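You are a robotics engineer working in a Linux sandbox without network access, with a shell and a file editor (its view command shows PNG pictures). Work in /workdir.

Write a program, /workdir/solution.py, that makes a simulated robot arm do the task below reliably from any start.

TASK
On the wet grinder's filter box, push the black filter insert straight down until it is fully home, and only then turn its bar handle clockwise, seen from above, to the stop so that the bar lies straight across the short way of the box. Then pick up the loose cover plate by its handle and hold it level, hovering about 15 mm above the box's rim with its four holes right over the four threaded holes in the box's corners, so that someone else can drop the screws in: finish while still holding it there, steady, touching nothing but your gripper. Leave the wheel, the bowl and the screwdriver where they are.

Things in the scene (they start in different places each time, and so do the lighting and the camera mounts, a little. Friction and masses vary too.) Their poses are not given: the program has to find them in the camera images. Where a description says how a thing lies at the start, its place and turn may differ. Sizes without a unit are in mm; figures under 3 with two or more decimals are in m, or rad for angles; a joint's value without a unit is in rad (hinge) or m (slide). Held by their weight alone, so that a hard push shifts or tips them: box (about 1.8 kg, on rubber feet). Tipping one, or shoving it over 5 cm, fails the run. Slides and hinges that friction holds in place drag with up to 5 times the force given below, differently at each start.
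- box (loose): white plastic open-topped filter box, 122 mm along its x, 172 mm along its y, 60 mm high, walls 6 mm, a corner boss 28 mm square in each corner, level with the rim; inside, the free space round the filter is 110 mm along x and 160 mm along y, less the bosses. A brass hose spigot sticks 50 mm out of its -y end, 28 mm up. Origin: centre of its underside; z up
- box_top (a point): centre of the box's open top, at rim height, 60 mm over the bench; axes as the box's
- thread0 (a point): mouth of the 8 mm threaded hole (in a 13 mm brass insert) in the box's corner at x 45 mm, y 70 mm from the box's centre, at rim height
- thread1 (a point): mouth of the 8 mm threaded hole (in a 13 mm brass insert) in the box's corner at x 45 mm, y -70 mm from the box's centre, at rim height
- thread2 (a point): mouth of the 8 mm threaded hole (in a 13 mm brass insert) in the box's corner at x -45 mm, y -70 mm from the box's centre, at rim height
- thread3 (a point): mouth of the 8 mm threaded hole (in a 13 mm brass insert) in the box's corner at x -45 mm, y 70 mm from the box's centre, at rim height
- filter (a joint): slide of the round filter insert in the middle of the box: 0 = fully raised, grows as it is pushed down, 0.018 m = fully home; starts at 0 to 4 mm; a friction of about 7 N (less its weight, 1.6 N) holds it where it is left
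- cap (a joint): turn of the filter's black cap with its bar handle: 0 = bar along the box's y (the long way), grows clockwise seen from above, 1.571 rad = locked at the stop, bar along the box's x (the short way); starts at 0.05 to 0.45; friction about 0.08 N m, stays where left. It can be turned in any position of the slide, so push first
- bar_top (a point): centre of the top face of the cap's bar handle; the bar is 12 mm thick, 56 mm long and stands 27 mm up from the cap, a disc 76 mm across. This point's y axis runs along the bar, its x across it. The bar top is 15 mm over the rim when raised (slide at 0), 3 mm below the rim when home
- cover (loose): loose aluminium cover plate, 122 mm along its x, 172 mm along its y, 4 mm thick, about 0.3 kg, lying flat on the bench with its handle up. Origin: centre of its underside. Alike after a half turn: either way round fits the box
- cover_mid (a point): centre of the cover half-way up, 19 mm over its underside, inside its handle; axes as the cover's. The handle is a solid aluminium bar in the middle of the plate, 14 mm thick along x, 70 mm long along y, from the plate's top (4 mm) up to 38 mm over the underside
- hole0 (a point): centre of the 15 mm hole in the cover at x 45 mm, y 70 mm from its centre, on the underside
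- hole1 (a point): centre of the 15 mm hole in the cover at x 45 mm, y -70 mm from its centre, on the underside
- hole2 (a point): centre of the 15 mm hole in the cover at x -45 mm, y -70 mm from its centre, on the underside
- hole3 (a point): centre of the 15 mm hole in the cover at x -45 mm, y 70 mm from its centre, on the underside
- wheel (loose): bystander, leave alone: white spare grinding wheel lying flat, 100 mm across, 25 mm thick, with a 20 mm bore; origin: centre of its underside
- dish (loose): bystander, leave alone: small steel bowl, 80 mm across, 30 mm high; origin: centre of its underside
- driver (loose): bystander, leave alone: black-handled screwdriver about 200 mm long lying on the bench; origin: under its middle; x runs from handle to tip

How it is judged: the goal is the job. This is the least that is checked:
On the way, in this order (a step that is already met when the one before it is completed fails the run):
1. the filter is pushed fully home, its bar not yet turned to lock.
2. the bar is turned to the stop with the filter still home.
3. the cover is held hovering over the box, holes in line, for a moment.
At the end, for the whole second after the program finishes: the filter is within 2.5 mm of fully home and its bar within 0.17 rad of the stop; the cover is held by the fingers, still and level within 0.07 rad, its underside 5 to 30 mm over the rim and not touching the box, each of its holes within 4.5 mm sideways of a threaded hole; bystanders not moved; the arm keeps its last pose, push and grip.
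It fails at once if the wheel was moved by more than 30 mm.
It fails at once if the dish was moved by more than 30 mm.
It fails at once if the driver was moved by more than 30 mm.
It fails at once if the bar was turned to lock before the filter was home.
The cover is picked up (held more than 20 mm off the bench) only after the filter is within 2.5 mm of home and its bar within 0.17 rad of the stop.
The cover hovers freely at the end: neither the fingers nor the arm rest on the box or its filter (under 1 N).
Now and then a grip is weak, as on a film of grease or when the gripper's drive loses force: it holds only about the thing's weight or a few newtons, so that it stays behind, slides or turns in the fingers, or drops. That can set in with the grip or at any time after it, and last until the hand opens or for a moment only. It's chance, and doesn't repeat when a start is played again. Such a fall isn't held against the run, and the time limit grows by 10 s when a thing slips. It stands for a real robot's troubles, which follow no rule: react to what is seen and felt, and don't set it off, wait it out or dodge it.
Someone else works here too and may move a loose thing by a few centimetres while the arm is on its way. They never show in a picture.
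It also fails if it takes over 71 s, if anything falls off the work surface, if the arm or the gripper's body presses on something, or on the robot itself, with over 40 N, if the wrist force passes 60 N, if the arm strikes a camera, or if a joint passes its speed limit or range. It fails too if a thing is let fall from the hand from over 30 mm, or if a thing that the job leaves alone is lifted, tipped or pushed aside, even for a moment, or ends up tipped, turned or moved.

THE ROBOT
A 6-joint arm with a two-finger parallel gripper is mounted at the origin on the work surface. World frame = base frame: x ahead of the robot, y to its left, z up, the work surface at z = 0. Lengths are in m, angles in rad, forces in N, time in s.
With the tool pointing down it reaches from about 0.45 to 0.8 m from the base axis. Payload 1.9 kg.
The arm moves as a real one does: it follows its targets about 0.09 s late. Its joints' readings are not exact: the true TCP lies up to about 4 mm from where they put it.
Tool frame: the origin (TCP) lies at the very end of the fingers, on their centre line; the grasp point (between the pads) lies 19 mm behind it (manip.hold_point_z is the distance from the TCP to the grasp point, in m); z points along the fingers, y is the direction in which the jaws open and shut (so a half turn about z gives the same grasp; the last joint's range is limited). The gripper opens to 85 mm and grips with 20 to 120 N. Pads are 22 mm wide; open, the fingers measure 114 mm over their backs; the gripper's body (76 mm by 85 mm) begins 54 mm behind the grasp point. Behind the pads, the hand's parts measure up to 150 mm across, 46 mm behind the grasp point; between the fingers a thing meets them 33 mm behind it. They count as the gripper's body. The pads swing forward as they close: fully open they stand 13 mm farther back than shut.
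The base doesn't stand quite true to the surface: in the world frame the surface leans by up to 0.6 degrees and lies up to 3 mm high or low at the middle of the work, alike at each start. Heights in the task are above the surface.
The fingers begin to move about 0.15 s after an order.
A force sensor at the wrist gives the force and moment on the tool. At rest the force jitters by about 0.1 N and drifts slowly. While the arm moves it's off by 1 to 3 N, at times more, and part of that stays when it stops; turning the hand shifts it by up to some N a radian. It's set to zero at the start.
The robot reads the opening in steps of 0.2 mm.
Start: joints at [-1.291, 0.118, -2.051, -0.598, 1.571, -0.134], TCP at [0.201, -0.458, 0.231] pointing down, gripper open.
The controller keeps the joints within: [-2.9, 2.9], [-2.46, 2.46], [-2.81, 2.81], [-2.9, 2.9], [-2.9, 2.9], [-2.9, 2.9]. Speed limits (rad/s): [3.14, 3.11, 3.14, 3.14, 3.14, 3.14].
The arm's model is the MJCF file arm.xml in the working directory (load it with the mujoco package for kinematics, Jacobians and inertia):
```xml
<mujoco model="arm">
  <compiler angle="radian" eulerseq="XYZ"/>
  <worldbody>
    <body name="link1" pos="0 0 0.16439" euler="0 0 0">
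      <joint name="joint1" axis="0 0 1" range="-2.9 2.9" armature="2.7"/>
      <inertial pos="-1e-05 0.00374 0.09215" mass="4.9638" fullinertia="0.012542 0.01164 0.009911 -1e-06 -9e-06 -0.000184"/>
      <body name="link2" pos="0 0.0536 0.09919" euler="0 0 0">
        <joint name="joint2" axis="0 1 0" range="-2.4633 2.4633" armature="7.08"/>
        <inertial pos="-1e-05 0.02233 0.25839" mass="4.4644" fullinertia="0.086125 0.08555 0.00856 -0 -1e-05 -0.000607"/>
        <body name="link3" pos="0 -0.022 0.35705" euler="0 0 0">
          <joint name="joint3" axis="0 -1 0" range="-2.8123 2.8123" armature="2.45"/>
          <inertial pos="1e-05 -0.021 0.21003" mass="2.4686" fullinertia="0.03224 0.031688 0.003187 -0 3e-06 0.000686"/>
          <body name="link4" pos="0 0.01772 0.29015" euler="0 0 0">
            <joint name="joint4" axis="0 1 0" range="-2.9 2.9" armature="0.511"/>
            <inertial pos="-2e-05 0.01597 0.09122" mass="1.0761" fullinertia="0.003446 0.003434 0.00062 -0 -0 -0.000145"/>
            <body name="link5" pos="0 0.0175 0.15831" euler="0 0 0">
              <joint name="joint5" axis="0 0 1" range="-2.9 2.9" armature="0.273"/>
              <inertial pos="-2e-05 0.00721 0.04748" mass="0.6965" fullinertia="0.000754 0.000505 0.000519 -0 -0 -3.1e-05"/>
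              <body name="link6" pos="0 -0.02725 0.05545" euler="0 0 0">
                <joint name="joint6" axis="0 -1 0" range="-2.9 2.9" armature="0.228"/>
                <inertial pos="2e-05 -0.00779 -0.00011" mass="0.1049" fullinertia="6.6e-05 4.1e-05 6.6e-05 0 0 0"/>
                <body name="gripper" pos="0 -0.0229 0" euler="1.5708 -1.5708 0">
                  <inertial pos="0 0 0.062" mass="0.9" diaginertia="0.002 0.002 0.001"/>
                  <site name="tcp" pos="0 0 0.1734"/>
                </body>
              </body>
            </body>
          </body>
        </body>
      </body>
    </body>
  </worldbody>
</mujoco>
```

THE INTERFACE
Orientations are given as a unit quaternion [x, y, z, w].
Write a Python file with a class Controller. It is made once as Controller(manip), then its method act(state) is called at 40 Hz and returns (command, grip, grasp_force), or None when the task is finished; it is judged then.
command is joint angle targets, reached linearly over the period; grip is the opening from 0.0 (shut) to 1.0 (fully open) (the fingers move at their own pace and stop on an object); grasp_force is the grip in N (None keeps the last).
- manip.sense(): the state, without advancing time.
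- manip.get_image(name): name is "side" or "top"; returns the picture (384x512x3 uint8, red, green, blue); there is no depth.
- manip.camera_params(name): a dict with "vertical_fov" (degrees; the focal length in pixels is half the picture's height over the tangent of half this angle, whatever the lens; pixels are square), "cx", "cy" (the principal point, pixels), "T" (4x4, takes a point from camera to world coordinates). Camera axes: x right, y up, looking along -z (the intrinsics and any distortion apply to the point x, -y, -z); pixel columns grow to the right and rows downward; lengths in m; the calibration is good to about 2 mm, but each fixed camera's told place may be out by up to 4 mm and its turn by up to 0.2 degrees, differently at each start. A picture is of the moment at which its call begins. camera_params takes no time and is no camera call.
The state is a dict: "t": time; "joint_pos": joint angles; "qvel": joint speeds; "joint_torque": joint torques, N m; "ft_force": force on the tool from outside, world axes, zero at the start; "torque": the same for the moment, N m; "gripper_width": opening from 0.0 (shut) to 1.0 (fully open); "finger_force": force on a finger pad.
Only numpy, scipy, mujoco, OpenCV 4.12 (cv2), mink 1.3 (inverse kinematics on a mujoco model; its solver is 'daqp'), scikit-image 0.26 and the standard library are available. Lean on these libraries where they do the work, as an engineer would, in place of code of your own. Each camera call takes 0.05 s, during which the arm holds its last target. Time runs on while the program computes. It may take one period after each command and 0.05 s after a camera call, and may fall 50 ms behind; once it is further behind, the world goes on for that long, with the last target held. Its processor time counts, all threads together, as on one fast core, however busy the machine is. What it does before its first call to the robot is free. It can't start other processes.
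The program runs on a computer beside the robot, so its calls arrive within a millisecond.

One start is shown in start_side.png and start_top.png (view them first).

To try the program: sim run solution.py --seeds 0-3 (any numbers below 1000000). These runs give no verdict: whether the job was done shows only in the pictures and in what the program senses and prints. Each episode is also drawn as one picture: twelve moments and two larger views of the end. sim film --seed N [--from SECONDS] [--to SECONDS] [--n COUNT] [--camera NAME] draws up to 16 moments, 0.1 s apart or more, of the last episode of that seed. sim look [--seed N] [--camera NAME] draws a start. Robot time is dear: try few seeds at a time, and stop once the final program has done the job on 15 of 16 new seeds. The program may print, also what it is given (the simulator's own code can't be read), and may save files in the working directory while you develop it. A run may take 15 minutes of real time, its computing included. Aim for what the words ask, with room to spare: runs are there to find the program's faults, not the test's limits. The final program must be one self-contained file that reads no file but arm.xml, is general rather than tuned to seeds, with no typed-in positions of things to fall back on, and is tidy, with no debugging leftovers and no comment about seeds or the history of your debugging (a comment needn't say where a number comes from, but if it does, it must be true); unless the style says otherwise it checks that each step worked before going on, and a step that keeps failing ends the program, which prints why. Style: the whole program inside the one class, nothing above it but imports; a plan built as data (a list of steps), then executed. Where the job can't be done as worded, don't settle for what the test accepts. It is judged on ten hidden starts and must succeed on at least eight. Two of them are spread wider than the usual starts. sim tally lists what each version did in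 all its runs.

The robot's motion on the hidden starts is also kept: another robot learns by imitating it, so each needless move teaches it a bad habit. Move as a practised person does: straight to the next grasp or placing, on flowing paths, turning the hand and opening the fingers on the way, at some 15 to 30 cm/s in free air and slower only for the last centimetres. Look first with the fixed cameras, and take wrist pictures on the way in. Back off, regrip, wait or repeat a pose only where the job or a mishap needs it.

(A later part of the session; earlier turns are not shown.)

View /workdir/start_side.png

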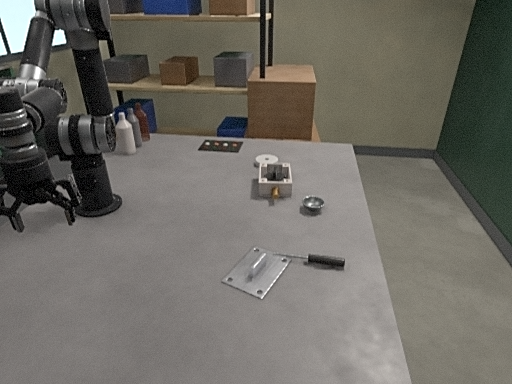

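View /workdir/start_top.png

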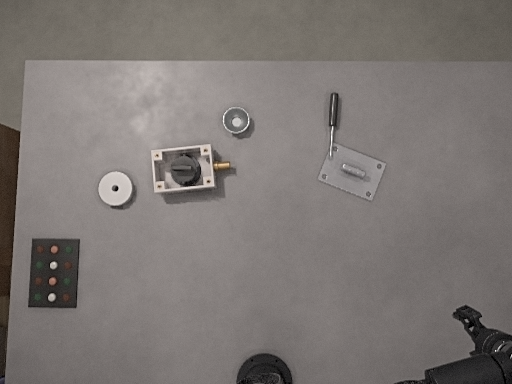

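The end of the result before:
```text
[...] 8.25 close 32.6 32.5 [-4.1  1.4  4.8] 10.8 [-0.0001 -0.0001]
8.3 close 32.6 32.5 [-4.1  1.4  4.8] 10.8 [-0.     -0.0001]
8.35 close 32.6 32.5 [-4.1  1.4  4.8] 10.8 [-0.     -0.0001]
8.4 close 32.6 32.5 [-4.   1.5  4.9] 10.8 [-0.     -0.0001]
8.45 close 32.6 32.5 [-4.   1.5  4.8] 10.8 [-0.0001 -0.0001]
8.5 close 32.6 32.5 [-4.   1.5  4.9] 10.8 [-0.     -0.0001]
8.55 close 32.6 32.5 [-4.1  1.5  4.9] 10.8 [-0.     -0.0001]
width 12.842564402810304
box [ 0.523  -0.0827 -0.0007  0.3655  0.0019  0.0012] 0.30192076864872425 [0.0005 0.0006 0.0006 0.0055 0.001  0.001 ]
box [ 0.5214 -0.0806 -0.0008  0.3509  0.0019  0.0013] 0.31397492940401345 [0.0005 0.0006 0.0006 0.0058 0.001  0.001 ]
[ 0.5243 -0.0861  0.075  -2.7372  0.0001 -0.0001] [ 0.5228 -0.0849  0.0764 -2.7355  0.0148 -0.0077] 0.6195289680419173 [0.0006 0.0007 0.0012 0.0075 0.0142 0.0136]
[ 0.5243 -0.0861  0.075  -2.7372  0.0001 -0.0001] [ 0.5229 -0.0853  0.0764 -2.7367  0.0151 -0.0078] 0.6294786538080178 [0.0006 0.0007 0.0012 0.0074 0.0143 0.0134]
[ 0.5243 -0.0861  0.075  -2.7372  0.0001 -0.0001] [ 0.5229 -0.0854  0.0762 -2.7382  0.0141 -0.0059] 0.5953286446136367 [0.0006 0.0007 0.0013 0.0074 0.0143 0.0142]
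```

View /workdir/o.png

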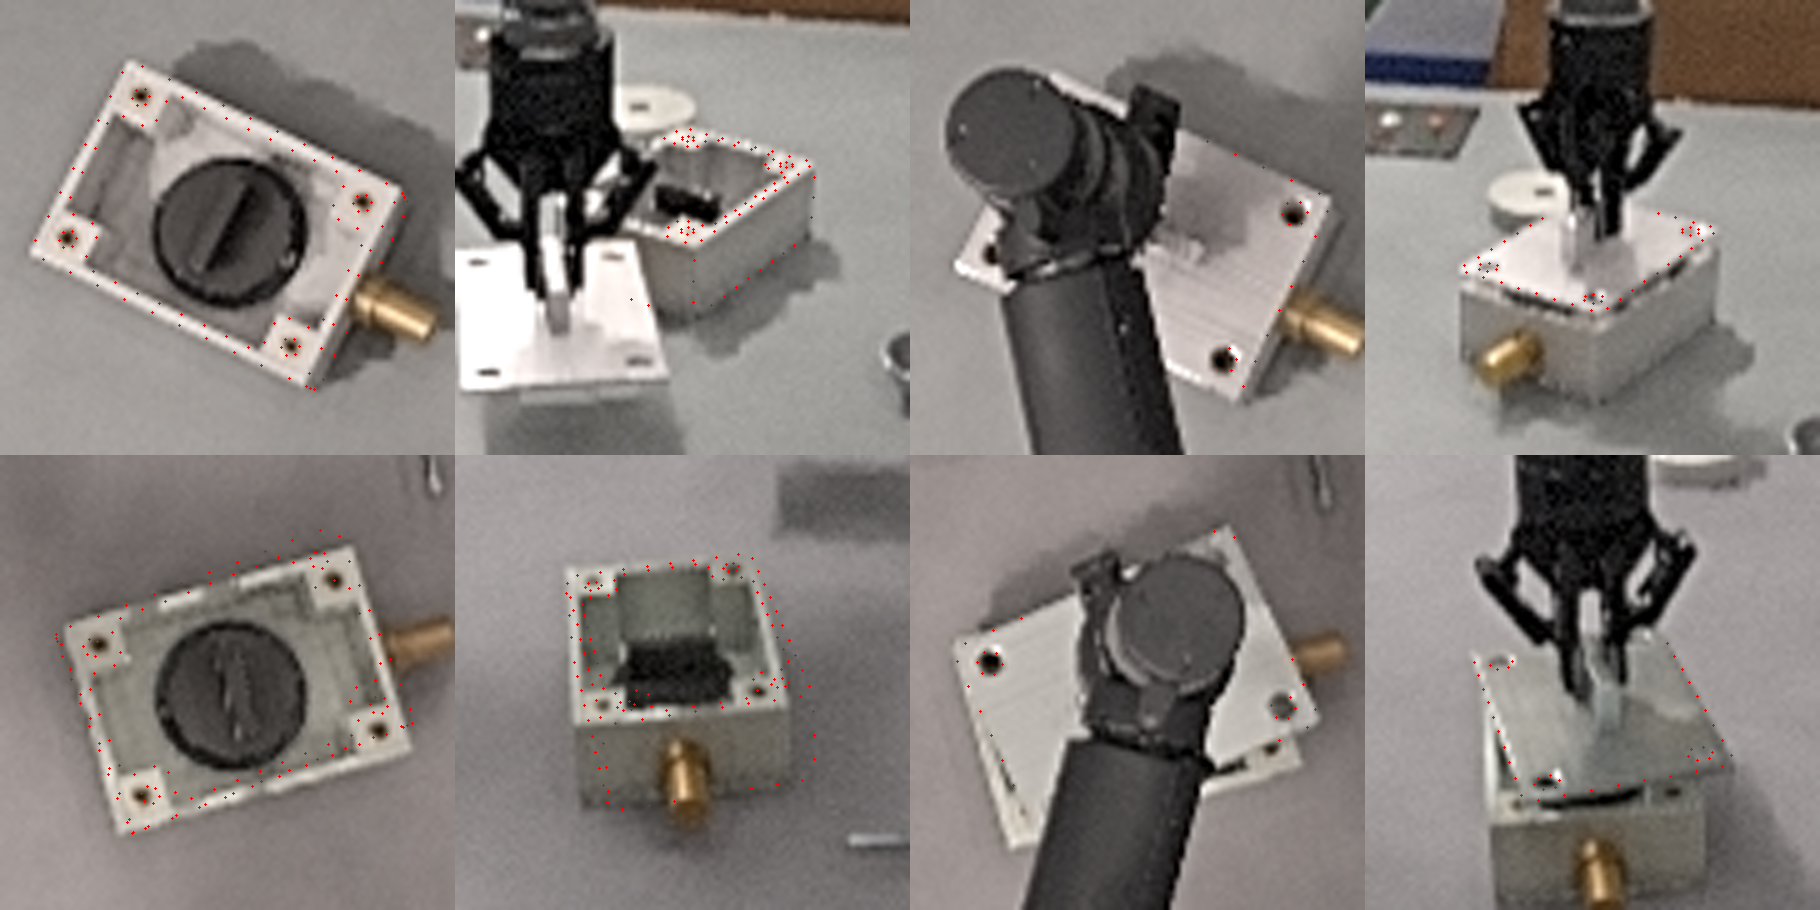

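```bash
cd /workdir; cat > solution.py <<'E'
import itertools

import cv2
import mink
import mujoco
import numpy as np
from scipy.spatial.transform import Rotation


class Controller:
    """Push the filter home, lock it, then hold the cover over the box.

    A pose is (x, y, z, yaw, tilt about world x, tilt about world y). The hand's pose has its
    origin at the TCP and the axes of a thing it grips: z up the fingers, y along the bar.

    The steps are generators, resumed once a period. They queue smooth strokes, which act()
    adds up and plays, so that looking and thinking go on while the arm moves.
    """

    class Failed(Exception):
        """A step did not work; the text says why."""

    DT = 0.025
    ATTEMPTS = 4
    CAMERAS = ("top", "side")

    # The things (m).
    HALF = np.array([0.061, 0.086])
    HOLE = np.array([0.045, 0.070])
    RIM = 0.060
    CAP_HOME = 0.030
    SLIDE = 0.018
    BAR_HEIGHT = 0.027
    BAR_THICK = 0.012
    PLATE = 0.004
    HANDLE_TOP = 0.038
    HANDLE_THICK = 0.014
    HOVER = 0.015

    # The hand and its motion (m, rad, s, N).
    TOOL_AXES = np.array([[0.0, 1.0, 0.0], [1.0, 0.0, 0.0], [0.0, 0.0, -1.0]])
    JAW = 0.085
    OPEN_GAP = 0.042
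    PAD_ADVANCE = 0.003     # the fingertips come this far forward on closing from OPEN_GAP
    GRIP_FORCE = 70.0
    GRIP_HEIGHT = 0.012     # fingertips over the cover's underside
    CLEARANCE = 0.030
    SPEED = 0.27
    LIFT_SPEED = 0.18
    TURN_SPEED = 1.4
    RAMP = 0.4
    INNER_REACH = 0.44
    WRIST_RANGE = 2.65

    # Vision.
    WORK_CENTRE = np.array([0.58, 0.0, 0.0, 0.0, 0.0, 0.0])
    WORK_REACH = (0.24, 0.46)
    ALL_YAWS = np.arange(-np.pi / 2, np.pi / 2, np.pi / 32)
    MIN_SUPPORT = 0.42      # share of the visible edges that must agree with a pose

    def __init__(self, manip):
        # Each step: its name, what does it, and the step to go back to if it fails.
        self.plan = [
            ("find box", self._find_box, "find box"),
            ("head for bar", self._head_for_bar, "find box"),
            ("find cover", self._find_cover, "find cover"),
            ("straddle bar", self._straddle_bar, "find box"),
            ("push filter home", self._push_filter, "find box"),
            ("turn bar to lock", self._lock_bar, "turn bar to lock"),
            ("grip cover", self._grip_cover, "grip cover"),
            ("carry cover", self._carry_cover, "grip cover"),
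            ("line up cover", self._line_up_cover, "grip cover"),
        ]
        cv2.setNumThreads(1)
        self.manip = manip
        self.arm = mink.Configuration(mujoco.MjModel.from_xml_path("arm.xml"))
        self.ik_task = mink.FrameTask("tcp", "site", position_cost=1.0, orientation_cost=0.3)
        self.ik_limits = [mink.ConfigurationLimit(self.arm.model)]
        self.scene = self._build_scene()
        self.scene_data = mujoco.MjData(self.scene)
        self.edges = {"box": self._box_edges(), "cover": self._cover_edges()}
        self.cameras = {name: manip.camera_params(name) for name in self.CAMERAS}
        self.pixel_shift = {name: np.zeros(2) for name in self.CAMERAS}

        self.things = {}            # poses as the cameras see them
        self.views = []             # the latest pictures
        self.height_offset = 0.0    # the arm's height reading less the cameras'
        self.hold = None            # the cover in the hand's frame (4x4) while it is gripped
        self.cover_lost = False
        self.force_zero = np.zeros(3)

        self.state = manip.sense()
        self.command = np.array(self.state["joint_pos"])
        self.base = self._hand(self.command)
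        self.strokes = []
        self.clock = 0.0
        self.pace = 1
        self.gap = self.JAW
        self.job = self._execute()

    def act(self, state):
        self.state = state
        if next(self.job, "finished") == "finished":
            return None
        self.clock += self.pace * self.DT
        self.pace = 1
        tool = self._matrix(self._target())
        tool[:3, :3] = tool[:3, :3] @ self.TOOL_AXES
        self.ik_task.set_target(mink.SE3.from_matrix(tool))
        self.arm.update(self.command)
        for _ in range(3):
            velocity = mink.solve_ik(self.arm, [self.ik_task], self.DT, "daqp", damping=1e-6,
                                     limits=self.ik_limits)
            self.arm.integrate_inplace(velocity, self.DT)
        self.command = self.arm.q
        return self.command, self.gap / self.JAW, self.GRIP_FORCE

    def _execute(self):
        names = [name for name, _, _ in self.plan]
        failures = dict.fromkeys(names, 0)
        index = 0
        while index < len(self.plan):
            name, step, fallback = self.plan[index]
            try:
                yield from step()
                index += 1
            except self.Failed as reason:
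                failures[name] += 1
                print(f"{self.state['t']:.1f} s: '{name}' failed: {reason}")
                if failures[name] == self.ATTEMPTS:
                    print(f"Giving up: '{name}' failed {self.ATTEMPTS} times.")
                    return
                index = names.index(fallback)

    # ------------------------------------------------------------------ steps

    def _find_box(self):
        """Find the box anywhere on the bench; the first time, make the cameras agree on it."""
        first = "box" not in self.things
        yield from self._look()
        guess = yield from self._search("box", self.views[:1] if first else self.views,
                                        self.WORK_CENTRE, self.WORK_REACH, self.ALL_YAWS)
        fit = yield from self._fit("box", guess, [0.01, 0.01, 0.003, 0.1, 0.004, 0.004],
                                   shift_spread=1.3 if first else 0.2)
        self._accept("box", fit)
        if first:
            self.pixel_shift = dict(zip(self.CAMERAS, fit["shifts"]))
        self.bar_turn = self._measure_bar_turn()

    def _head_for_bar(self):
        box = self.things["box"]
        start, end = box[3] - self.bar_turn, box[3] - np.pi / 2
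        choices = [k * np.pi for k in range(-2, 3)
                   if self._wrist_allows(box, start + k * np.pi, end + k * np.pi)]
        if not choices:
            raise self.Failed("the wrist can't make the turn")
        self.half_turns = min(choices, key=lambda k: abs(start + k - self._goal()[3]))
        self.gap = self.OPEN_GAP
        self._travel(self._over_bar())
        yield

    def _find_cover(self):
        """Find the cover in the pictures already taken, while the arm is on its way."""
        if "cover" in self.things:
            return
        guess = yield from self._search("cover", self.views[:1], self.WORK_CENTRE,
                                        self.WORK_REACH, self.ALL_YAWS)
        fit = yield from self._fit("cover", guess, [0.01, 0.01, 0.003, 0.1, 0.004, 0.004], 0.4)
        if fit["support"] < self.MIN_SUPPORT:
            yield from self._look()
        self._accept("cover", fit)

    def _straddle_bar(self):
        """Check the box on the way in, and bring the open fingers down either side of the bar."""
        yield from self._until(0.3)
        yield from self._look()
        yield from self._track("box")
        yield from self._correct(self._over_bar())
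        self._stroke(self._up(0.009 - self.CLEARANCE - self.BAR_HEIGHT), 0.4)
        yield from self._guarded_descent(0.2, "the fingers met something above the cap")

    def _push_filter(self):
        """Press on the cap with the fingertips until it stands firm against more than its drag."""
        home = self.things["box"][2] + self.CAP_HOME - self.PAD_ADVANCE
        self.force_zero = np.array(self.state["ft_force"])
        touched, drag = None, []
        while True:
            height, force = self._hand()[2], self._force()
            if touched is None and force[2] > 3.0:
                touched = height
            if touched is not None and 0.002 < touched - height < 0.009:
                drag.append(force[2])
            firm = min(np.median(drag) + 12.0, 44.0) if len(drag) > 5 else 42.0
            if force[2] > firm or np.linalg.norm(force) > 50.0 or height < home - 0.012:
                break
            self.base[2] -= 0.024 * np.clip((46.0 - force[2]) / 30.0, 0.2, 1.0) * self.DT
            if touched is not None:
                self._give_way(force * [1, 1, 0])
            yield
        self._halt()
        self._stroke(self._up(height + self.PAD_ADVANCE + 0.002 - self._goal()[2]), 0.12, 0.12)
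        yield from self._until(0.0)
        if force[2] <= firm or height > home + 0.011:
            raise self.Failed(f"stopped {1e3 * (height - home):.0f} mm over home at {force[2]:.0f} N")
        self.height_offset = height - home

    def _lock_bar(self):
        """Grip the bar and turn it clockwise until the stop is felt, bearing lightly on it."""
        yield from self._close_on(self.BAR_THICK)
        try:
            yield from self._turn_to_stop()
        except self.Failed:
            self._halt()
            yield from self._open()
            yield from self._look()
            yield from self._track("box")
            raise
        turned_to = self._hand()[3]
        self.gap = self.OPEN_GAP
        yield from self._look()
        yield from self._track("box")
        yield from self._open()
        short = turned_to - self._locked_yaw()
        if abs(short) > 0.08:
            raise self.Failed(f"the bar stands {short:.2f} rad short of the stop")

    def _turn_to_stop(self):
        turn = min(self._locked_yaw() + 0.04 - self._goal()[3], 0.0)
        self._stroke([0, 0, 0, turn, 0, 0], -turn / 1.1)
        drag = [self.state["torque"][2]]
        while len(drag) < 8 or self.state["torque"][2] < np.percentile(drag, 70) + 0.15:
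            drag.append(self.state["torque"][2])
            if not self._grips(self.BAR_THICK):
                raise self.Failed("the bar is slipping in the fingers")
            if self._hand()[3] < self._locked_yaw() - 0.12:
                raise self.Failed("no stop was felt")
            if self._remaining() < 0.15:
                self.base[3] -= 0.16 * self.DT
            self._give_way(self._force() - [0.0, 0.0, 8.0])
            yield
        self._halt()

    def _grip_cover(self):
        """Go over the cover, check it on the way in, come down on its handle and close."""
        yield from self._open()
        if self.cover_lost:
            yield from self._recover_cover()
        box = self.things["box"]
        cover = self.things["cover"]
        choices = [(cover[3] + i * np.pi, box[3] + j * np.pi)
                   for i, j in itertools.product(range(-3, 4), repeat=2)]
        choices = [(pick, place) for pick, place in choices
                   if self._wrist_allows(cover, pick) and self._wrist_allows(box, place)]
        pick, place = min(choices, key=lambda c: abs(c[0] - self._goal()[3]) + abs(c[1] - c[0]))
        cover[3], self.half_turns = pick, place - box[3]

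        self.cover_lost = True
        if np.linalg.norm((self._at_cover(self.GRIP_HEIGHT) - self._goal())[:2]) > 0.004:
            self._travel(self._at_cover(self.HANDLE_TOP + self.CLEARANCE))
            yield from self._until(0.3)
            yield from self._look()
            yield from self._track("cover")
            yield from self._correct(self._at_cover(self.HANDLE_TOP + self.CLEARANCE))
        self._move(self._at_cover(self.GRIP_HEIGHT), 0.14)
        yield from self._guarded_descent(0.15, "the fingers met something above the plate")
        yield from self._close_on(self.HANDLE_THICK)
        self.hold = self._matrix(self._up(-self.GRIP_HEIGHT - self.height_offset))
        self.picked_from = self.things["cover"]

    def _carry_cover(self):
        yield from self._holding(self._carry())

    def _carry(self):
        self.force_zero = np.array(self.state["ft_force"])
        goal = self._over_box(self.CLEARANCE)
        self._travel(goal, rise_to=goal[2])
        yield from self._until(0.25)

    def _line_up_cover(self):
        yield from self._holding(self._line_up())

    def _line_up(self):
        """Steer the cover, as the cameras see it, to its place over the box, as they see that."""
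        for _ in range(6):
            yield from self._look()
            yield from self._measure_hold()
            yield from self._track("box")
            error = self._over_box(self.HOVER) - self._hand()
            sideways = np.linalg.norm(error[:2]) + abs(error[3]) * np.linalg.norm(self.HOLE)
            if self._remaining() <= 0 and sideways < 0.0018 and abs(error[2]) < 0.003:
                print(f"Holding the cover {1e3 * (self.HOVER - error[2]):.0f} mm over the rim, "
                      f"holes within {1e3 * sideways:.1f} mm as the cameras see it.")
                return
            self._move(self._over_box(self.HOVER), 0.1)
            yield from self._until(-0.2)
        raise self.Failed("the cover doesn't settle over the holes")

    # ------------------------------------------------------------------ mishaps with the cover

    def _holding(self, action):
        """Run an action with the cover in hand; if anything goes wrong, put the cover down."""
        try:
            for _ in action:
                if not self._grips(self.HANDLE_THICK):
                    raise self.Failed("the grip on the cover is gone or weak")
                if np.linalg.norm(self._force()) > 15.0:
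                    raise self.Failed("the cover ran into something")
                yield
        except self.Failed:
            self._brake()
            yield from self._put_down()
            raise

    def _put_down(self):
        """Rest the cover where it came from or on the box, whichever is nearer."""
        self.things["cover"] = self._pose(self._matrix(self._hand()) @ self.hold, self._hand()[3])
        rest = min(self._over_box(0.0), self._hand_for(self.picked_from),
                   key=lambda pose: np.linalg.norm((pose - self._goal())[:2]))
        above = np.r_[rest[:2], max(self._goal()[2], rest[2]), rest[3:]]
        for goal, speed in ((above, self.SPEED), (rest, 0.08)):
            if np.abs(goal - self._goal()).max() > 0.002:
                self._move(goal, speed)
            while self._remaining() > 0:
                if self._width() < self.HANDLE_THICK / 2 or self._force()[2] > 8.0:
                    break
                yield
            else:
                continue
            break
        self._brake()
        self.things["cover"] = self._pose(self._matrix(self._hand()) @ self.hold, self._hand()[3])
        self.hold = None

    def _recover_cover(self):
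        """Find a cover that got away: flat on the bench, flat on the box or leaning on its rim."""
        yield from self._until(0.0)
        yield from self._look()
        last = self.things.pop("cover")
        box = self.things["box"]
        planes = [np.r_[last[:2], box[2], 0, 0, 0], np.r_[last[:2], box[2] + self.RIM, 0, 0, 0]]
        fits = []
        for plane in planes:
            guess = yield from self._search("cover", self.views, plane, (0.15, 0.15), self.ALL_YAWS)
            fits.append((yield from self._fit("cover", guess, [0.01, 0.01, 0.005, 0.1, 0.05, 0.05])))
        self.things["cover"] = last
        self._accept("cover", max(fits, key=lambda fit: fit["support"]))

    # ------------------------------------------------------------------ where the hand goes

    def _over_bar(self):
        box = self.things["box"]
        height = self.CAP_HOME + self.SLIDE + self.BAR_HEIGHT + self.CLEARANCE
        return np.r_[box[:3] + [0, 0, height], box[3] - self.bar_turn + self.half_turns, 0, 0]

    def _locked_yaw(self):
        return self.things["box"][3] - np.pi / 2 + self.half_turns

    def _at_cover(self, height):
        cover = self.things["cover"]
        return np.r_[self._to_world(cover, [0, 0, height + self.height_offset]), cover[3:]]

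    def _over_box(self, height):
        box = self.things["box"]
        return self._hand_for(box + [0, 0, self.RIM + height, self.half_turns, 0, 0])

    def _hand_for(self, cover):
        """The hand's pose that puts the held cover at the given pose."""
        return self._pose(self._matrix(cover) @ np.linalg.inv(self.hold), cover[3])

    def _wrist_allows(self, place, *yaws):
        """Whether the last joint can give these yaws; the TCP lies 67 mm left of the arm's plane."""
        heading = np.arctan2(place[1], place[0]) - np.arcsin(0.067 / np.hypot(*place[:2]))
        return all(abs(heading - yaw - np.pi / 2) < self.WRIST_RANGE for yaw in yaws)

    # ------------------------------------------------------------------ motion

    def _stroke(self, delta, cruise, ramp=RAMP, delay=0.0):
        """Queue a move that lasts cruise + ramp; returns the delay at which the next blends in."""
        cruise = max(cruise, ramp)
        self.strokes.append((np.array(delta, float), self.clock + delay, cruise, ramp))
        return delay + cruise

    def _target(self, ahead=0.0):
        pose = self.base.copy()
        for delta, start, cruise, ramp in self.strokes:
            u = np.maximum((self.clock + ahead - start - np.array([0.0, cruise])) / ramp, 0.0)
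            area = np.where(u < 1, u ** 3 - u ** 4 / 2, u - 0.5)
            pose += delta * ramp * (area[0] - area[1]) / cruise
        return pose

    def _goal(self):
        return self.base + sum(stroke[0] for stroke in self.strokes)

    def _remaining(self):
        return max((sum(stroke[1:]) - self.clock for stroke in self.strokes), default=-np.inf)

    def _until(self, remaining):
        while self._remaining() > remaining:
            yield

    def _halt(self):
        self.base, self.strokes = self._target(), []

    def _brake(self, ramp=0.15):
        """Drop the queued strokes and slow smoothly to rest."""
        velocity = (self._target(self.DT) - self._target()) / self.DT
        self._halt()
        self._stroke(velocity * ramp, ramp, ramp, delay=-ramp)
        self.base -= velocity * ramp / 2

    def _move(self, goal, speed, delay=0.0):
        delta = goal - self._goal()
        cruise = max(np.linalg.norm(delta[:3]) / speed, np.linalg.norm(delta[3:]) / self.TURN_SPEED)
        return self._stroke(delta, cruise, np.clip(1.5 * cruise, 0.25, self.RAMP), delay)

    def _travel(self, goal, rise_to=None):
        """Rise clear of the box if need be and flow on to the goal, keeping off the arm's base."""
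        start = self._goal()
        if rise_to is None:
            rise_to = self.things["box"][2] + self.RIM + self.CLEARANCE
        delay = 0.0
        if rise_to > start[2] + 0.005:
            delay = self._stroke(self._up(rise_to - start[2]), (rise_to - start[2]) / self.LIFT_SPEED)
        duration = self._move(goal, self.SPEED, delay) - delay + self.RAMP
        middle = (start + goal)[:2] / 2
        radius = np.linalg.norm(middle)
        if radius < self.INNER_REACH and duration > 4 * self.RAMP:
            bulge = np.r_[middle * (self.INNER_REACH / radius - 1), np.zeros(4)]
            self._stroke(bulge, duration / 4, duration / 4, delay)
            self._stroke(-bulge, duration / 4, duration / 4, delay + duration / 2)

    def _correct(self, goal):
        """Re-aim the approach; a large correction is nearly done before the hand goes on."""
        far = np.linalg.norm((goal - self._goal())[:3]) > 0.006
        self._move(goal, 0.15)
        if far:
            yield from self._until(0.25)

    def _guarded_descent(self, remaining, complaint):
        self.force_zero = np.array(self.state["ft_force"])
        while self._remaining() > remaining:
            if self._force()[2] > 9.0:
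                self.base, self.strokes = self._hand(), []
                self._stroke(self._up(0.015), 0.15, 0.15)
                yield from self._until(0.0)
                raise self.Failed(complaint)
            yield

    def _give_way(self, force):
        """Let the hand drift with a force, ignoring the size of the sensor's error."""
        size = np.linalg.norm(force)
        if size > 2.0:
            self.base[:3] += force / size * min(0.0005 * (size - 2.0), 0.01) * self.DT

    def _open(self):
        self.gap = self.OPEN_GAP
        for _ in range(40):
            if self._width() > self.OPEN_GAP - 0.012:
                return
            yield
        raise self.Failed("the fingers don't open")

    def _close_on(self, thickness):
        self.gap = 0.0
        firm = 0
        for _ in range(45):
            firm = firm + 1 if self._grips(thickness) else 0
            if firm == 4:
                return
            yield
        width = self._width()
        yield from self._open()
        raise self.Failed(f"no firm grip; the fingers closed to {1e3 * width:.0f} mm")

    # ------------------------------------------------------------------ senses and geometry

    def _force(self):
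        return self.state["ft_force"] - self.force_zero

    def _width(self):
        return self.state["gripper_width"] * self.JAW

    def _grips(self, thickness):
        return (abs(self._width() - thickness + 0.001) < 0.0025
                and self.state["finger_force"] > 0.4 * self.GRIP_FORCE)

    def _hand(self, joints=None):
        joints = self.state["joint_pos"] if joints is None else joints
        self.arm.update(np.array(joints))
        tool = self.arm.get_transform_frame_to_world("tcp", "site").as_matrix()
        tool[:3, :3] = tool[:3, :3] @ self.TOOL_AXES
        return self._pose(tool, joints[0] - joints[5] - np.pi / 2)

    @staticmethod
    def _up(height):
        return np.array([0.0, 0.0, height, 0.0, 0.0, 0.0])

    @staticmethod
    def _rotation(pose):
        tilt = Rotation.from_rotvec([pose[4], pose[5], 0.0])
        return tilt * Rotation.from_rotvec([0.0, 0.0, pose[3]])

    def _matrix(self, pose):
        matrix = np.eye(4)
        matrix[:3, :3], matrix[:3, 3] = self._rotation(pose).as_matrix(), pose[:3]
        return matrix

    @staticmethod
    def _pose(matrix, near_yaw):
        x, y, z = matrix[:3, 2]
        tilt = np.array([-y, x, 0.0]) / np.sinc(np.arccos(min(z, 1.0)) / np.pi)
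        heading = Rotation.from_rotvec(-tilt).apply(matrix[:3, 0])
        yaw = np.unwrap([near_yaw, np.arctan2(heading[1], heading[0])])[1]
        return np.r_[matrix[:3, 3], yaw, tilt[:2]]

    def _to_world(self, pose, points):
        return np.asarray(points) @ self._rotation(pose).as_matrix().T + pose[:3]

    def _project(self, camera, points):
        params = self.cameras[camera]
        focal = 192 / np.tan(np.radians(params["vertical_fov"]) / 2)
        local = (points - params["T"][:3, 3]) @ params["T"][:3, :3]
        centre = np.array([params["cx"], params["cy"]]) + self.pixel_shift[camera]
        return centre + local[..., :2] / local[..., 2:] * [-focal, focal]

    # ------------------------------------------------------------------ models for vision

    def _build_scene(self):
        """The arm and both things as rough solids, to tell what hides what."""
        spec = mujoco.MjSpec.from_file("arm.xml")
        kind = mujoco.mjtGeom
        for link, radius in zip(range(1, 7), (0.07, 0.065, 0.055, 0.048, 0.048, 0.042)):
            body = spec.body(f"link{link}")
            body.add_geom(type=kind.mjGEOM_CAPSULE, size=[radius, 0, 0],
                          fromto=[0, 0, 0, *body.first_body().pos])
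        hand = spec.body("gripper")
        hand.add_geom(type=kind.mjGEOM_BOX, pos=[0, 0, 0.05], size=[0.04, 0.045, 0.05])
        hand.add_geom(type=kind.mjGEOM_BOX, pos=[0, 0, 0.10], size=[0.02, 0.068, 0.03])
        hand.add_geom(type=kind.mjGEOM_BOX, pos=[0, 0, 0.15], size=[0.014, 0.036, 0.024])

        box = spec.worldbody.add_body(name="box", mocap=True)
        up = self.RIM / 2
        for s in (-1, 1):
            box.add_geom(type=kind.mjGEOM_BOX, pos=[s * 0.058, 0, up], size=[0.003, 0.086, up])
            box.add_geom(type=kind.mjGEOM_BOX, pos=[0, s * 0.083, up], size=[0.061, 0.003, up])
        box.add_geom(type=kind.mjGEOM_BOX, pos=[0, 0, 0.025], size=[0.055, 0.080, 0.025])
        box.add_geom(type=kind.mjGEOM_BOX, pos=[0, -0.111, 0.028], size=[0.013, 0.025, 0.013])
        cover = spec.worldbody.add_body(name="cover", mocap=True)
        for size in ([*self.HALF, self.PLATE / 2], [0.009, 0.037, self.HANDLE_TOP / 2]):
            cover.add_geom(type=kind.mjGEOM_BOX, pos=[0, 0, size[2]], size=size)
        return spec.compile()

    @staticmethod
    def _outline(corners, height, polarity):
        """Short edge pieces along a line drawn in one quarter of a thing, mirrored to all four.

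        A row is: middle (3), half its length as a vector (3), polarity. Polarity is 1 where
        the left side, seen from above, is the brighter one, and 0 where either may be.
        """
        rows = []
        for a, b in itertools.pairwise(np.array(corners)):
            count = max(1, round(np.linalg.norm(b - a) / 0.016))
            half = (b - a) / (2 * count)
            for i in range(count):
                for mirror in np.array([[1, 1], [1, -1], [-1, -1], [-1, 1]]):
                    rows.append([*(a + (2 * i + 1) * half) * mirror, height,
                                 *half * mirror * mirror.prod(), 0.0, polarity])
        return np.array(rows)

    def _holes(self, radius, height):
        turn = -np.pi / 6 - np.arange(7) * np.pi / 3
        ring = self.HOLE + radius / np.cos(np.pi / 6) * np.c_[np.cos(turn), np.sin(turn)]
        return self._outline(ring, height, 1)

    def _box_edges(self):
        x, y = self.HALF
        outside = [(x, 0), (x, y), (0, y)]
        inside = [(0, 0.080), (0.031, 0.080), (0.031, 0.056), (0.055, 0.056), (0.055, 0)]
        upright = [[sx * x, sy * y, z, 0, 0, 0.008, 0]
                   for sx in (-1, 1) for sy in (-1, 1) for z in (0.014, 0.031, 0.048)]
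        return np.vstack([self._outline(outside, self.RIM, 1), self._outline(inside, self.RIM, 1),
                          self._holes(0.005, self.RIM), self._outline(outside, 0.0, 0), upright])

    def _cover_edges(self):
        x, y = self.HALF
        return np.vstack([self._outline([(x, 0), (x, y), (0, y)], self.PLATE, 0),
                          self._holes(0.007, self.PLATE)])

    # ------------------------------------------------------------------ vision

    def _look(self):
        """Take both pictures. The strokes run ahead around each to make up for the held target."""
        self.views = []
        for camera in self.CAMERAS:
            self.pace = 2
            yield
            joints = np.array(self.manip.sense()["joint_pos"])
            grey = self.manip.get_image(camera).mean(2, dtype=np.float32)
            self.views.append({"camera": camera, "joints": joints, "hand": self._hand(joints),
                               "image": np.log(grey + 20)})
            self.pace = 2
            yield

    def _accept(self, name, fit):
        if fit["support"] < self.MIN_SUPPORT:
            raise self.Failed(f"the {name} isn't seen")
        self.things[name] = fit["pose"]

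    def _track(self, name):
        """Update a resting thing's pose from the latest pictures; it may have been moved."""
        last = self.things[name]
        spread = [0.01, 0.01, 0.0003, 0.1, 0.0003, 0.0003]
        stayed = yield from self._fit(name, last, spread)
        guess = yield from self._search(name, self.views, last, (0.075, 0.075),
                                        last[3] + np.arange(-0.56, 0.57, 0.08))
        moved = yield from self._fit(name, guess, spread)
        self._accept(name, moved if moved["support"] > stayed["support"] + 0.02 else stayed)

    def _measure_hold(self):
        """See how the cover sits in the hand."""
        hand = self.views[-1]["hand"]
        expected = self._pose(self._matrix(hand) @ self.hold, hand[3])
        spread = [0.005, 0.005, 0.003, 0.01, 0.02, 0.02]
        fit = yield from self._fit("cover", expected, spread)
        self._accept("cover", fit)
        seen = fit["pose"].copy()
        if np.linalg.norm((seen - expected)[4:]) > 0.04 or expected[2] - seen[2] > 0.006:
            raise self.Failed("the cover has slipped in the fingers")
        seen[4:] = expected[4:]
        self.hold = np.linalg.inv(self._matrix(hand)) @ self._matrix(seen)

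    def _as_pictured(self, name, pose, view):
        """A held cover moves on between pictures; its pose is meant at the last of them."""
        if name == "cover" and self.hold is not None:
            return pose + view["hand"] - self.views[-1]["hand"]
        return pose

    def _visible(self, view, things, points):
        """Which points a picture shows, with the things placed as given."""
        model, data = self.scene, self.scene_data
        data.qpos[:] = view["joints"]
        data.mocap_pos[:] = [0.0, 0.0, -1.0]
        for name, pose in things.items():
            index = model.body(name).mocapid[0]
            data.mocap_pos[index] = self._as_pictured(name, pose, view)[:3]
            data.mocap_quat[index] = np.roll(self._rotation(pose).as_quat(), 1)
        mujoco.mj_kinematics(model, data)
        eye = self.cameras[view["camera"]]["T"][:3, 3].copy()
        length = np.linalg.norm(points - eye, axis=1)
        rays = (points - eye) / length[:, None]
        geom, hit = np.zeros(len(rays), np.int32), np.zeros(len(rays))
        mujoco.mj_multiRay(model, data, eye, rays.ravel(), None, True, -1, geom, hit, None,
                           len(rays), 10.0)
        return (hit < 0) | (hit > length - 0.003)

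    @staticmethod
    def _sample(view, pixels):
        return cv2.remap(view["image"], pixels.astype(np.float32), None, cv2.INTER_CUBIC,
                         borderMode=cv2.BORDER_REPLICATE)

    def _search(self, name, views, plane, reach, yaws):
        """Slide the thing's top face about in a plane; return the pose that matches best."""
        cell, margin = 0.003, 36
        edges = self.edges[name]
        face = edges[:, 2].max()
        edges = edges[edges[:, 2] == face]
        plane = plane * [1, 1, 1, 0, 1, 1]
        xs, ys = (cell * np.arange(-n, n + 1) for n in (round(r / cell) + margin for r in reach))
        grid = self._to_world(plane, np.stack(np.broadcast_arrays(xs, ys[:, None], face), -1))
        others = {other: pose for other, pose in self.things.items() if other != name}

        # Two channels of edge direction with its sign, and two without (the angle doubled).
        field = 0.0
        for view in views:
            flat = self._sample(view, self._project(view["camera"], grid))
            gy, gx = np.gradient(cv2.GaussianBlur(flat, (0, 0), 0.6))
            coarse = grid[1::3, 1::3]
            shown = self._visible(view, others, coarse.reshape(-1, 3)).reshape(coarse.shape[:2])
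            shown = cv2.erode(cv2.resize(shown.astype(np.float32), flat.shape[::-1]), None)
            slope = shown * (gx + 1j * gy) / np.sqrt(gx ** 2 + gy ** 2 + 0.03 ** 2)
            field = field + np.stack([slope, slope ** 2], -1).astype(np.complex64).view(np.float32)
        yield

        half = edges[:, 3] + 1j * edges[:, 4]
        points = edges[:, 0] + 1j * edges[:, 1] + np.linspace(-0.85, 0.85, 7)[:, None] * half
        signed = edges[:, 6]
        best_score, best = -np.inf, None
        for i, yaw in enumerate(yaws):
            turn = np.exp(1j * yaw)
            normal = 1j * half * turn / np.abs(half)
            value = np.abs(half)[:, None] * np.c_[normal * signed, normal ** 2 * (1 - signed)]
            spot = np.round(points * turn / cell) + margin * (1 + 1j)
            template = np.zeros((2 * margin + 1, 2 * margin + 1, 2), np.complex64)
            np.add.at(template, (spot.imag.astype(int), spot.real.astype(int)), value)
            scores = cv2.matchTemplate(field, template.view(np.float32), cv2.TM_CCORR)
            _, score, _, (col, row) = cv2.minMaxLoc(scores)
            if score > best_score:
                origin = self._to_world(plane, [xs[col + margin], ys[row + margin], 0.0])
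                best_score, best = score, np.r_[origin, yaw, plane[4:]]
            if (i + 1) % max(1, 200000 // flat.size) == 0:
                yield
        return best

    def _measure_edges(self, name, view, pose, shift, span):
        """How far each visible edge piece lies, in pixels, from where the pose puts it."""
        camera, edges = view["camera"], self.edges[name]
        things = {**self.things, name: pose}
        pose = self._as_pictured(name, pose, view)
        edges = edges[self._visible(view, things, self._to_world(pose, edges[:, :3]))]
        if len(edges) == 0:
            return np.zeros((0, 6)), np.zeros((0, 2)), np.zeros(0), np.zeros(0)
        pixel = self._project(camera, self._to_world(pose, edges[:, :3]))
        half = self._project(camera, self._to_world(pose, edges[:, :3] + edges[:, 3:6])) - pixel
        normal = np.c_[half[:, 1], -half[:, 0]] / np.linalg.norm(half, axis=1, keepdims=True)

        step = 0.25
        across = np.arange(-span - 1, span + 1.01, step)
        along = np.linspace(-0.8, 0.8, 5)
        spots = (pixel[:, None, None] + shift + along[:, None, None] * half[:, None, None]
                 + across[:, None] * normal[:, None, None])
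        profile = self._sample(view, spots.reshape(len(edges), -1, 2))
        profile = profile.reshape(len(edges), len(along), -1).mean(1)
        rise = profile[:, 6:] - profile[:, :-6]
        rise = np.where(edges[:, 6:] > 0, np.maximum(rise, 0), np.abs(rise))
        across = across[3:-3]
        is_peak = (rise[:, 1:-1] >= rise[:, :-2]) & (rise[:, 1:-1] > rise[:, 2:])
        merit = is_peak * rise[:, 1:-1] * np.exp(-0.5 * (across[1:-1] / (0.6 * span)) ** 2)
        row, peak = np.arange(len(edges)), merit.argmax(1) + 1
        before, top, after = rise[row, peak - 1], rise[row, peak], rise[row, peak + 1]
        offset = across[peak] + step * np.clip(
            0.5 * (after - before) / np.maximum(2 * top - before - after, 1e-9), -1, 1)
        strength = (merit.max(1) > 0) * top ** 2 / (top ** 2 + 0.08 ** 2)

        nudged = [self._project(camera, self._to_world(pose + 1e-5 * unit, edges[:, :3]))
                  for unit in np.eye(6)]
        jacobian = np.einsum("kni,ni->nk", (np.array(nudged) - pixel) / 1e-5, normal)
        return jacobian, normal, offset, strength

    def _fit(self, name, guess, spread, shift_spread=0.2):
        """Fit the thing's edges to the latest pictures, from a pose known to within spread.

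        Each picture may also be off by a pixel shift of about shift_spread.
        """
        prior = np.r_[guess, np.zeros(4)]
        stiffness = 1 / np.r_[spread, [shift_spread] * 4] ** 2
        x = prior.copy()
        for span in (3.0, 2.0, 1.5, 1.5):
            parts = []
            for view, at in zip(self.views, (6, 8)):
                jacobian, normal, offset, strength = self._measure_edges(
                    name, view, x[:6], x[at:at + 2], span)
                rows = np.c_[jacobian, np.zeros((len(offset), 4))]
                rows[:, at:at + 2] = normal
                parts.append((rows, offset, strength))
            rows, offset, strength = (np.concatenate(part) for part in zip(*parts))
            change = np.zeros(10)
            for scale in span * np.array([1.0, 0.6, 0.4, 0.4]):
                agree = strength / (1 + ((offset - rows @ change) / scale) ** 2)
                weighted = rows.T * agree / 0.8 ** 2
                change = np.linalg.solve(weighted @ rows + np.diag(stiffness),
                                         weighted @ offset + stiffness * (prior - x))
            x += change
        yield
        return {"pose": x[:6], "shifts": x[6:].reshape(2, 2),
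                "support": agree.sum() / max(len(agree), 30)}

    def _measure_bar_turn(self):
        """The cap's turn: the one along which the bar's picture is most sharply striped."""
        along, across = np.meshgrid(np.linspace(-0.024, 0.024, 17), np.linspace(-0.012, 0.012, 17))
        top = self.CAP_HOME + self.SLIDE + self.BAR_HEIGHT - 0.002
        points = np.stack(np.broadcast_arrays(across, along, top), -1)

        def sharpness(turn):
            world = self._to_world(self.things["box"] - [0, 0, 0, turn, 0, 0], points)
            profiles = [self._sample(view, self._project(view["camera"], world)).mean(1)
                        for view in self.views]
            return np.sum(np.diff(profiles) ** 2)

        return max(np.arange(0.05, 0.46, 0.025), key=sharpness)
E
cat > dev_tail.py <<'E'


_C = Controller
class Controller(_C):
    def __init__(s, m):
        import time
        s.L=[];s.V=[];s.tag='';s.id=time.time_ns();s.cpu=[]
        super().__init__(m)
        def wrap(n,f):
            def g():
                s.tag=n
                yield from f()
            return g
        s.plan=[(n,wrap(n,f),b) for n,f,b in s.plan]
    def _look(s):
        yield from super()._look()
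        s.V.append(dict(t=s.state['t'],tag=s.tag,views=[dict(v,image=np.round(3*(np.exp(v['image'])-20)).astype('u2')) for v in s.views],things={k:v.copy() for k,v in s.things.items()},hold=s.hold))
    def _accept(s,n,fit):
        print('   %.1f %s %s'%(s.state['t'],s.tag,n),' '.join('%.1f'%v for v in fit['pose']*1e3),'sup %.2f'%fit['support'])
        super()._accept(n,fit)
    def act(s,st):
        import pickle,time
        t=time.process_time();r=super().act(st);s.cpu.append(time.process_time()-t)
        s.L.append(dict(st,tag=s.tag,target=s._target(),hand=s._hand(st['joint_pos'])))
        if r is None:
            print('   log',s.id,'hoff %.1f'%(s.height_offset*1e3),'cpu max %.3f'%max(s.cpu))
            pickle.dump(dict(L=s.L,V=s.V,cams=s.cameras,things=s.things,shift=s.pixel_shift,hold=s.hold),open('data/r_%d.pkl'%s.id,'wb'))
        return r
E
cat solution.py dev_tail.py > dev.py; sim run dev.py --seeds 0-3
```

```text
seed 0: ran (17.42 s)
  peaks (forces smoothed over 0.04 s; joint_speed as a share of its limit): {'wrist_N': 47.64, 'joint_speed': 0.41}
  printed:
       0.7 find box box 574.7 206.3 1.1 -438.3 1.1 -0.0 sup 0.62
       1.1 find cover cover 517.2 -35.5 -1.1 289.8 2.6 0.9 sup 0.80
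       3.9 straddle bar box 574.7 206.2 1.1 -437.7 1.1 -0.0 sup 0.57
       7.0 turn bar to lock box 573.9 207.2 1.1 -438.6 1.1 -0.0 sup 0.62
    7.0 s: 'turn bar to lock' failed: the bar stands 1.22 rad short of the stop
       7.9 turn bar to lock box 573.8 207.3 1.1 -437.3 1.1 -0.0 sup 0.62
    7.9 s: 'turn bar to lock' failed: the bar stands 1.19 rad short of the stop
       10.3 turn bar to lock box 573.8 207.1 1.1 -437.8 1.1 -0.0 sup 0.60
       12.1 grip cover cover 517.3 -35.7 -1.2 -2851.7 2.6 0.9 sup 0.76
       15.0 line up cover cover 572.6 197.2 93.9 -3554.3 20.7 -1.3 sup 0.74
       15.1 line up cover box 573.8 207.2 1.1 -446.9 1.1 -0.0 sup 0.58
       16.0 line up cover cover 574.1 207.0 75.6 -3588.0 18.4 9.8 sup 0.69
       16.1 line up cover box 574.5 208.3 1.1 -442.8 1.1 -0.0 sup 0.59
    Holding the cover 14 mm over the rim, holes within 1.8 mm as the cameras see it.
       log 1799224829095269785 hoff 3.8 cpu max 0.042
seed 1: ran (18.12 s)
  peaks (forces smoothed over 0.04 s; joint_speed as a share of its limit): {'wrist_N': 51.97, 'joint_speed': 0.37}
  printed:
       0.7 find box box 524.4 -86.0 -1.5 404.6 2.1 1.1 sup 0.72
       1.1 find cover cover 568.7 231.2 0.5 -1499.0 -0.2 -0.0 sup 0.64
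       3.0 straddle bar box 524.4 -86.1 -1.5 404.8 2.1 1.1 sup 0.68
       6.0 turn bar to lock box 520.3 -86.6 -1.6 409.9 2.1 1.1 sup 0.67
    6.0 s: 'turn bar to lock' failed: the bar stands 1.23 rad short of the stop
       7.0 turn bar to lock box 520.4 -86.6 -1.7 410.3 2.1 1.2 sup 0.66
    7.0 s: 'turn bar to lock' failed: the bar stands 1.21 rad short of the stop
       9.7 turn bar to lock box 517.0 -84.8 -1.7 387.0 2.2 1.2 sup 0.68
       12.5 grip cover cover 568.5 232.4 0.5 -1501.6 -0.2 -0.0 sup 0.60
       15.7 line up cover cover 516.3 -71.6 87.6 -2714.7 26.4 4.7 sup 0.66
       15.8 line up cover box 517.2 -85.1 -1.7 388.0 2.2 1.2 sup 0.70
       16.7 line up cover cover 516.8 -83.2 71.1 -2753.1 13.3 4.7 sup 0.51
       16.8 line up cover box 517.3 -84.1 -1.8 386.3 2.2 1.2 sup 0.60
    Holding the cover 13 mm over the rim, holes within 1.2 mm as the cameras see it.
       log 1799224828914903437 hoff 3.8 cpu max 0.041
seed 2: ran (30.47 s)
  peaks (forces smoothed over 0.04 s; joint_speed as a share of its limit): {'wrist_N': 47.25, 'joint_speed': 0.36}; upsets: ['cover was moved 19 mm at 11.3 s']
  printed:
       0.7 find box box 532.9 148.6 1.0 -367.7 1.9 -0.3 sup 0.65
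       1.1 find cover cover 621.3 -125.6 -0.7 -1236.7 2.2 -0.1 sup 0.77
       3.7 straddle bar box 533.1 148.6 1.0 -365.4 1.9 -0.3 sup 0.65
       6.7 turn bar to lock box 533.0 148.5 1.0 -371.1 1.9 -0.3 sup 0.60
    6.7 s: 'turn bar to lock' failed: the bar stands 1.32 rad short of the stop
       7.7 turn bar to lock box 533.1 148.3 1.0 -369.8 1.9 -0.3 sup 0.60
    7.7 s: 'turn bar to lock' failed: the bar stands 1.29 rad short of the stop
       10.2 turn bar to lock box 533.1 148.5 1.0 -368.0 1.9 -0.3 sup 0.61
       12.1 grip cover cover 637.7 -134.3 -0.7 -1235.4 2.3 -0.1 sup 0.73
       15.5 line up cover cover 537.0 134.4 89.5 -400.7 19.7 7.2 sup 0.77
       15.6 line up cover box 533.3 148.6 1.0 -365.4 1.9 -0.3 sup 0.67
       16.5 line up cover cover 533.0 150.0 74.4 -364.9 13.7 -5.8 sup 0.70
       16.6 line up cover box 533.1 147.3 1.0 -362.5 1.9 -0.3 sup 0.54
       17.6 line up cover cover 532.7 145.6 76.7 -363.8 17.8 -11.1 sup 0.64
       17.7 line up cover box 533.6 148.3 1.0 -365.4 1.9 -0.3 sup 0.55
       18.6 line up cover cover 533.9 149.7 75.5 -366.8 19.3 -9.6 sup 0.69
       18.7 line up cover box 533.4 147.2 1.0 -368.9 1.9 -0.3 sup 0.54
       19.7 line up cover cover 532.9 145.0 76.9 -369.7 16.1 -7.2 sup 0.65
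       19.8 line up cover box 533.9 147.9 1.0 -365.9 1.9 -0.3 sup 0.56
       20.7 line up cover cover 534.3 150.2 75.0 -366.5 18.4 -7.3 sup 0.71
       20.8 line up cover box 533.9 147.3 1.1 -364.9 1.9 -0.3 sup 0.56
    22.3 s: 'line up cover' failed: the cover doesn't settle over the holes
       23.1 grip cover cover 533.9 145.7 61.4 -369.4 12.3 -5.6 sup 0.70
       24.9 line up cover cover 536.6 144.4 90.2 -371.8 25.7 -5.5 sup 0.72
       25.0 line up cover box 533.2 148.4 1.1 -359.7 1.9 -0.3 sup 0.65
       25.9 line up cover cover 533.4 150.1 75.0 -359.4 9.7 -5.0 sup 0.77
       26.0 line up cover box 533.2 147.0 1.1 -367.4 1.9 -0.3 sup 0.53
       27.0 line up cover cover 533.1 145.8 77.0 -370.0 14.4 -1.6 sup 0.66
       27.1 line up cover box 534.0 148.2 1.1 -364.6 1.9 -0.3 sup 0.56
       28.0 line up cover cover 534.5 149.2 75.6 -365.2 10.5 -3.3 sup 0.75
       28.1 line up cover box 534.0 147.1 1.2 -365.9 1.9 -0.3 sup 0.54
       29.1 line up cover cover 533.7 146.7 76.3 -366.7 11.0 -5.0 sup 0.67
       29.2 line up cover box 533.8 146.8 1.2 -367.4 1.9 -0.3 sup 0.53
    Holding the cover 15 mm over the rim, holes within 0.5 mm as the cameras see it.
       log 1799224828913562035 hoff 3.3 cpu max 0.042
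seed 3: ran (44.93 s)
  peaks (forces smoothed over 0.04 s; joint_speed as a share of its limit): {'wrist_N': 38.0, 'joint_speed': 0.35}; upsets: ['cover was moved 25 mm at 3.5 s']
  printed:
       0.7 find box box 538.2 -138.2 -0.9 74.7 0.3 0.5 sup 0.71
       1.1 find cover cover 501.1 159.4 0.2 1383.4 -0.3 1.4 sup 0.75
       2.9 straddle bar box 538.1 -138.2 -0.9 75.9 0.3 0.5 sup 0.69
       7.8 turn bar to lock box 536.6 -137.9 -1.0 70.2 0.3 0.5 sup 0.65
       9.7 grip cover cover 488.4 180.3 0.2 -1751.6 -0.3 1.4 sup 0.67
       13.1 line up cover cover 536.4 -128.3 93.7 -3032.8 2.9 -4.4 sup 0.58
       13.2 line up cover box 536.4 -138.1 -0.9 70.9 0.3 0.5 sup 0.64
       14.1 line up cover cover 535.3 -138.8 71.9 -3068.8 14.0 -9.3 sup 0.53
       14.2 line up cover box 536.4 -136.6 -1.0 70.0 0.3 0.5 sup 0.56
       15.2 line up cover cover 535.2 -134.0 70.6 -3074.2 15.1 -15.1 sup 0.52
       15.2 line up cover box 536.6 -137.6 -1.0 67.9 0.3 0.5 sup 0.57
       16.2 line up cover cover 535.2 -134.0 71.0 -3071.8 22.5 -8.9 sup 0.52
       16.3 line up cover box 536.8 -137.1 -0.9 70.0 0.3 0.5 sup 0.51
       17.2 line up cover cover 535.9 -134.4 71.1 -3065.2 12.5 -12.7 sup 0.54
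       17.3 line up cover box 536.7 -137.8 -0.9 66.0 0.3 0.5 sup 0.58
       18.3 line up cover cover 536.4 -140.0 73.7 -3069.9 -1.4 -10.6 sup 0.45
       18.4 line up cover box 536.3 -136.9 -0.9 68.6 0.3 0.5 sup 0.53
    19.9 s: 'line up cover' failed: the cover doesn't settle over the holes
       20.7 grip cover cover 540.7 -142.2 58.5 58.4 9.6 11.2 sup 0.58
       22.4 line up cover cover 536.9 -141.1 89.1 -3080.2 8.1 4.3 sup 0.49
       22.5 line up cover box 536.2 -137.0 -1.0 68.9 0.3 0.5 sup 0.59
       23.5 line up cover cover 534.3 -134.0 70.6 -3073.9 19.7 -10.8 sup 0.49
       23.6 line up cover box 536.4 -137.3 -0.9 69.4 0.3 0.5 sup 0.54
       24.5 line up cover cover 534.8 -134.4 70.5 -3069.3 11.0 -15.2 sup 0.50
       24.6 line up cover box 536.5 -137.1 -0.9 70.5 0.3 0.5 sup 0.55
       25.6 line up cover cover 536.0 -134.4 71.7 -3065.4 16.9 -15.8 sup 0.55
       25.7 line up cover box 536.7 -137.6 -0.9 69.3 0.3 0.5 sup 0.55
       26.6 line up cover cover 536.0 -135.0 71.7 -3068.8 14.0 -9.5 sup 0.47
       26.7 line up cover box 536.6 -137.8 -0.9 66.8 0.3 0.5 sup 0.58
       27.7 line up cover cover 536.5 -141.7 73.8 -3071.1 -9.1 -3.4 sup 0.44
       27.8 line up cover box 536.1 -136.6 -0.9 69.7 0.3 0.5 sup 0.54
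    29.2 s: 'line up cover' failed: the cover doesn't settle over the holes
       30.1 grip cover cover 540.5 -143.9 57.9 55.8 12.0 16.0 sup 0.51
       31.8 line up cover cover 536.5 -142.7 90.3 -3078.4 11.4 -0.5 sup 0.53
       31.9 line up cover box 536.2 -137.3 -0.9 69.3 0.3 0.5 sup 0.61
       32.9 line up cover cover 535.1 -134.6 70.9 -3073.4 18.0 -9.8 sup 0.46
       33.0 line up cover box 536.8 -137.6 -0.9 69.7 0.3 0.5 sup 0.60
    34.2 s: 'line up cover' failed: the grip on the cover is gone or weak
       35.1 grip cover cover 539.3 -140.4 58.8 72.3 4.8 18.0 sup 0.59
       36.8 line up cover cover 537.1 -139.5 89.9 -3072.4 5.1 4.8 sup 0.53
       36.9 line up cover box 536.3 -137.0 -0.9 71.6 0.3 0.5 sup 0.59
       37.9 line up cover cover 534.9 -133.9 71.4 -3069.2 22.5 -6.9 sup 0.52
       38.0 line up cover box 536.6 -137.3 -0.9 70.7 0.3 0.6 sup 0.59
       38.9 line up cover cover 535.0 -134.2 70.3 -3068.5 21.2 -12.8 sup 0.49
       39.0 line up cover box 536.6 -137.7 -0.9 71.0 0.3 0.6 sup 0.55
       40.0 line up cover cover 537.3 -133.7 75.3 -3067.6 12.5 7.8 sup 0.50
       40.0 line up cover box 536.2 -137.7 -0.9 71.5 0.3 0.6 sup 0.60
       41.0 line up cover cover 535.2 -141.9 72.2 -3070.4 11.5 -12.9 sup 0.46
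       41.1 line up cover box 536.2 -136.9 -0.9 68.6 0.3 0.6 sup 0.57
       42.0 line up cover cover 535.3 -134.6 69.7 -3070.9 1.7 -10.4 sup 0.54
       42.1 line up cover box 536.6 -137.8 -0.9 69.8 0.3 0.6 sup 0.57
    43.6 s: 'line up cover' failed: the cover doesn't settle over the holes
    Giving up: 'line up cover' failed 4 times.
       log 1799224828913763025 hoff 3.0 cpu max 0.042
seed 0 drawn, picture: /workdir/pics/film_19_0.png
seed 1 drawn, picture: /workdir/pics/film_19_1.png
seed 2 drawn, picture: /workdir/pics/film_19_2.png
seed 3 drawn, picture: /workdir/pics/film_19_3.png
4 run
```

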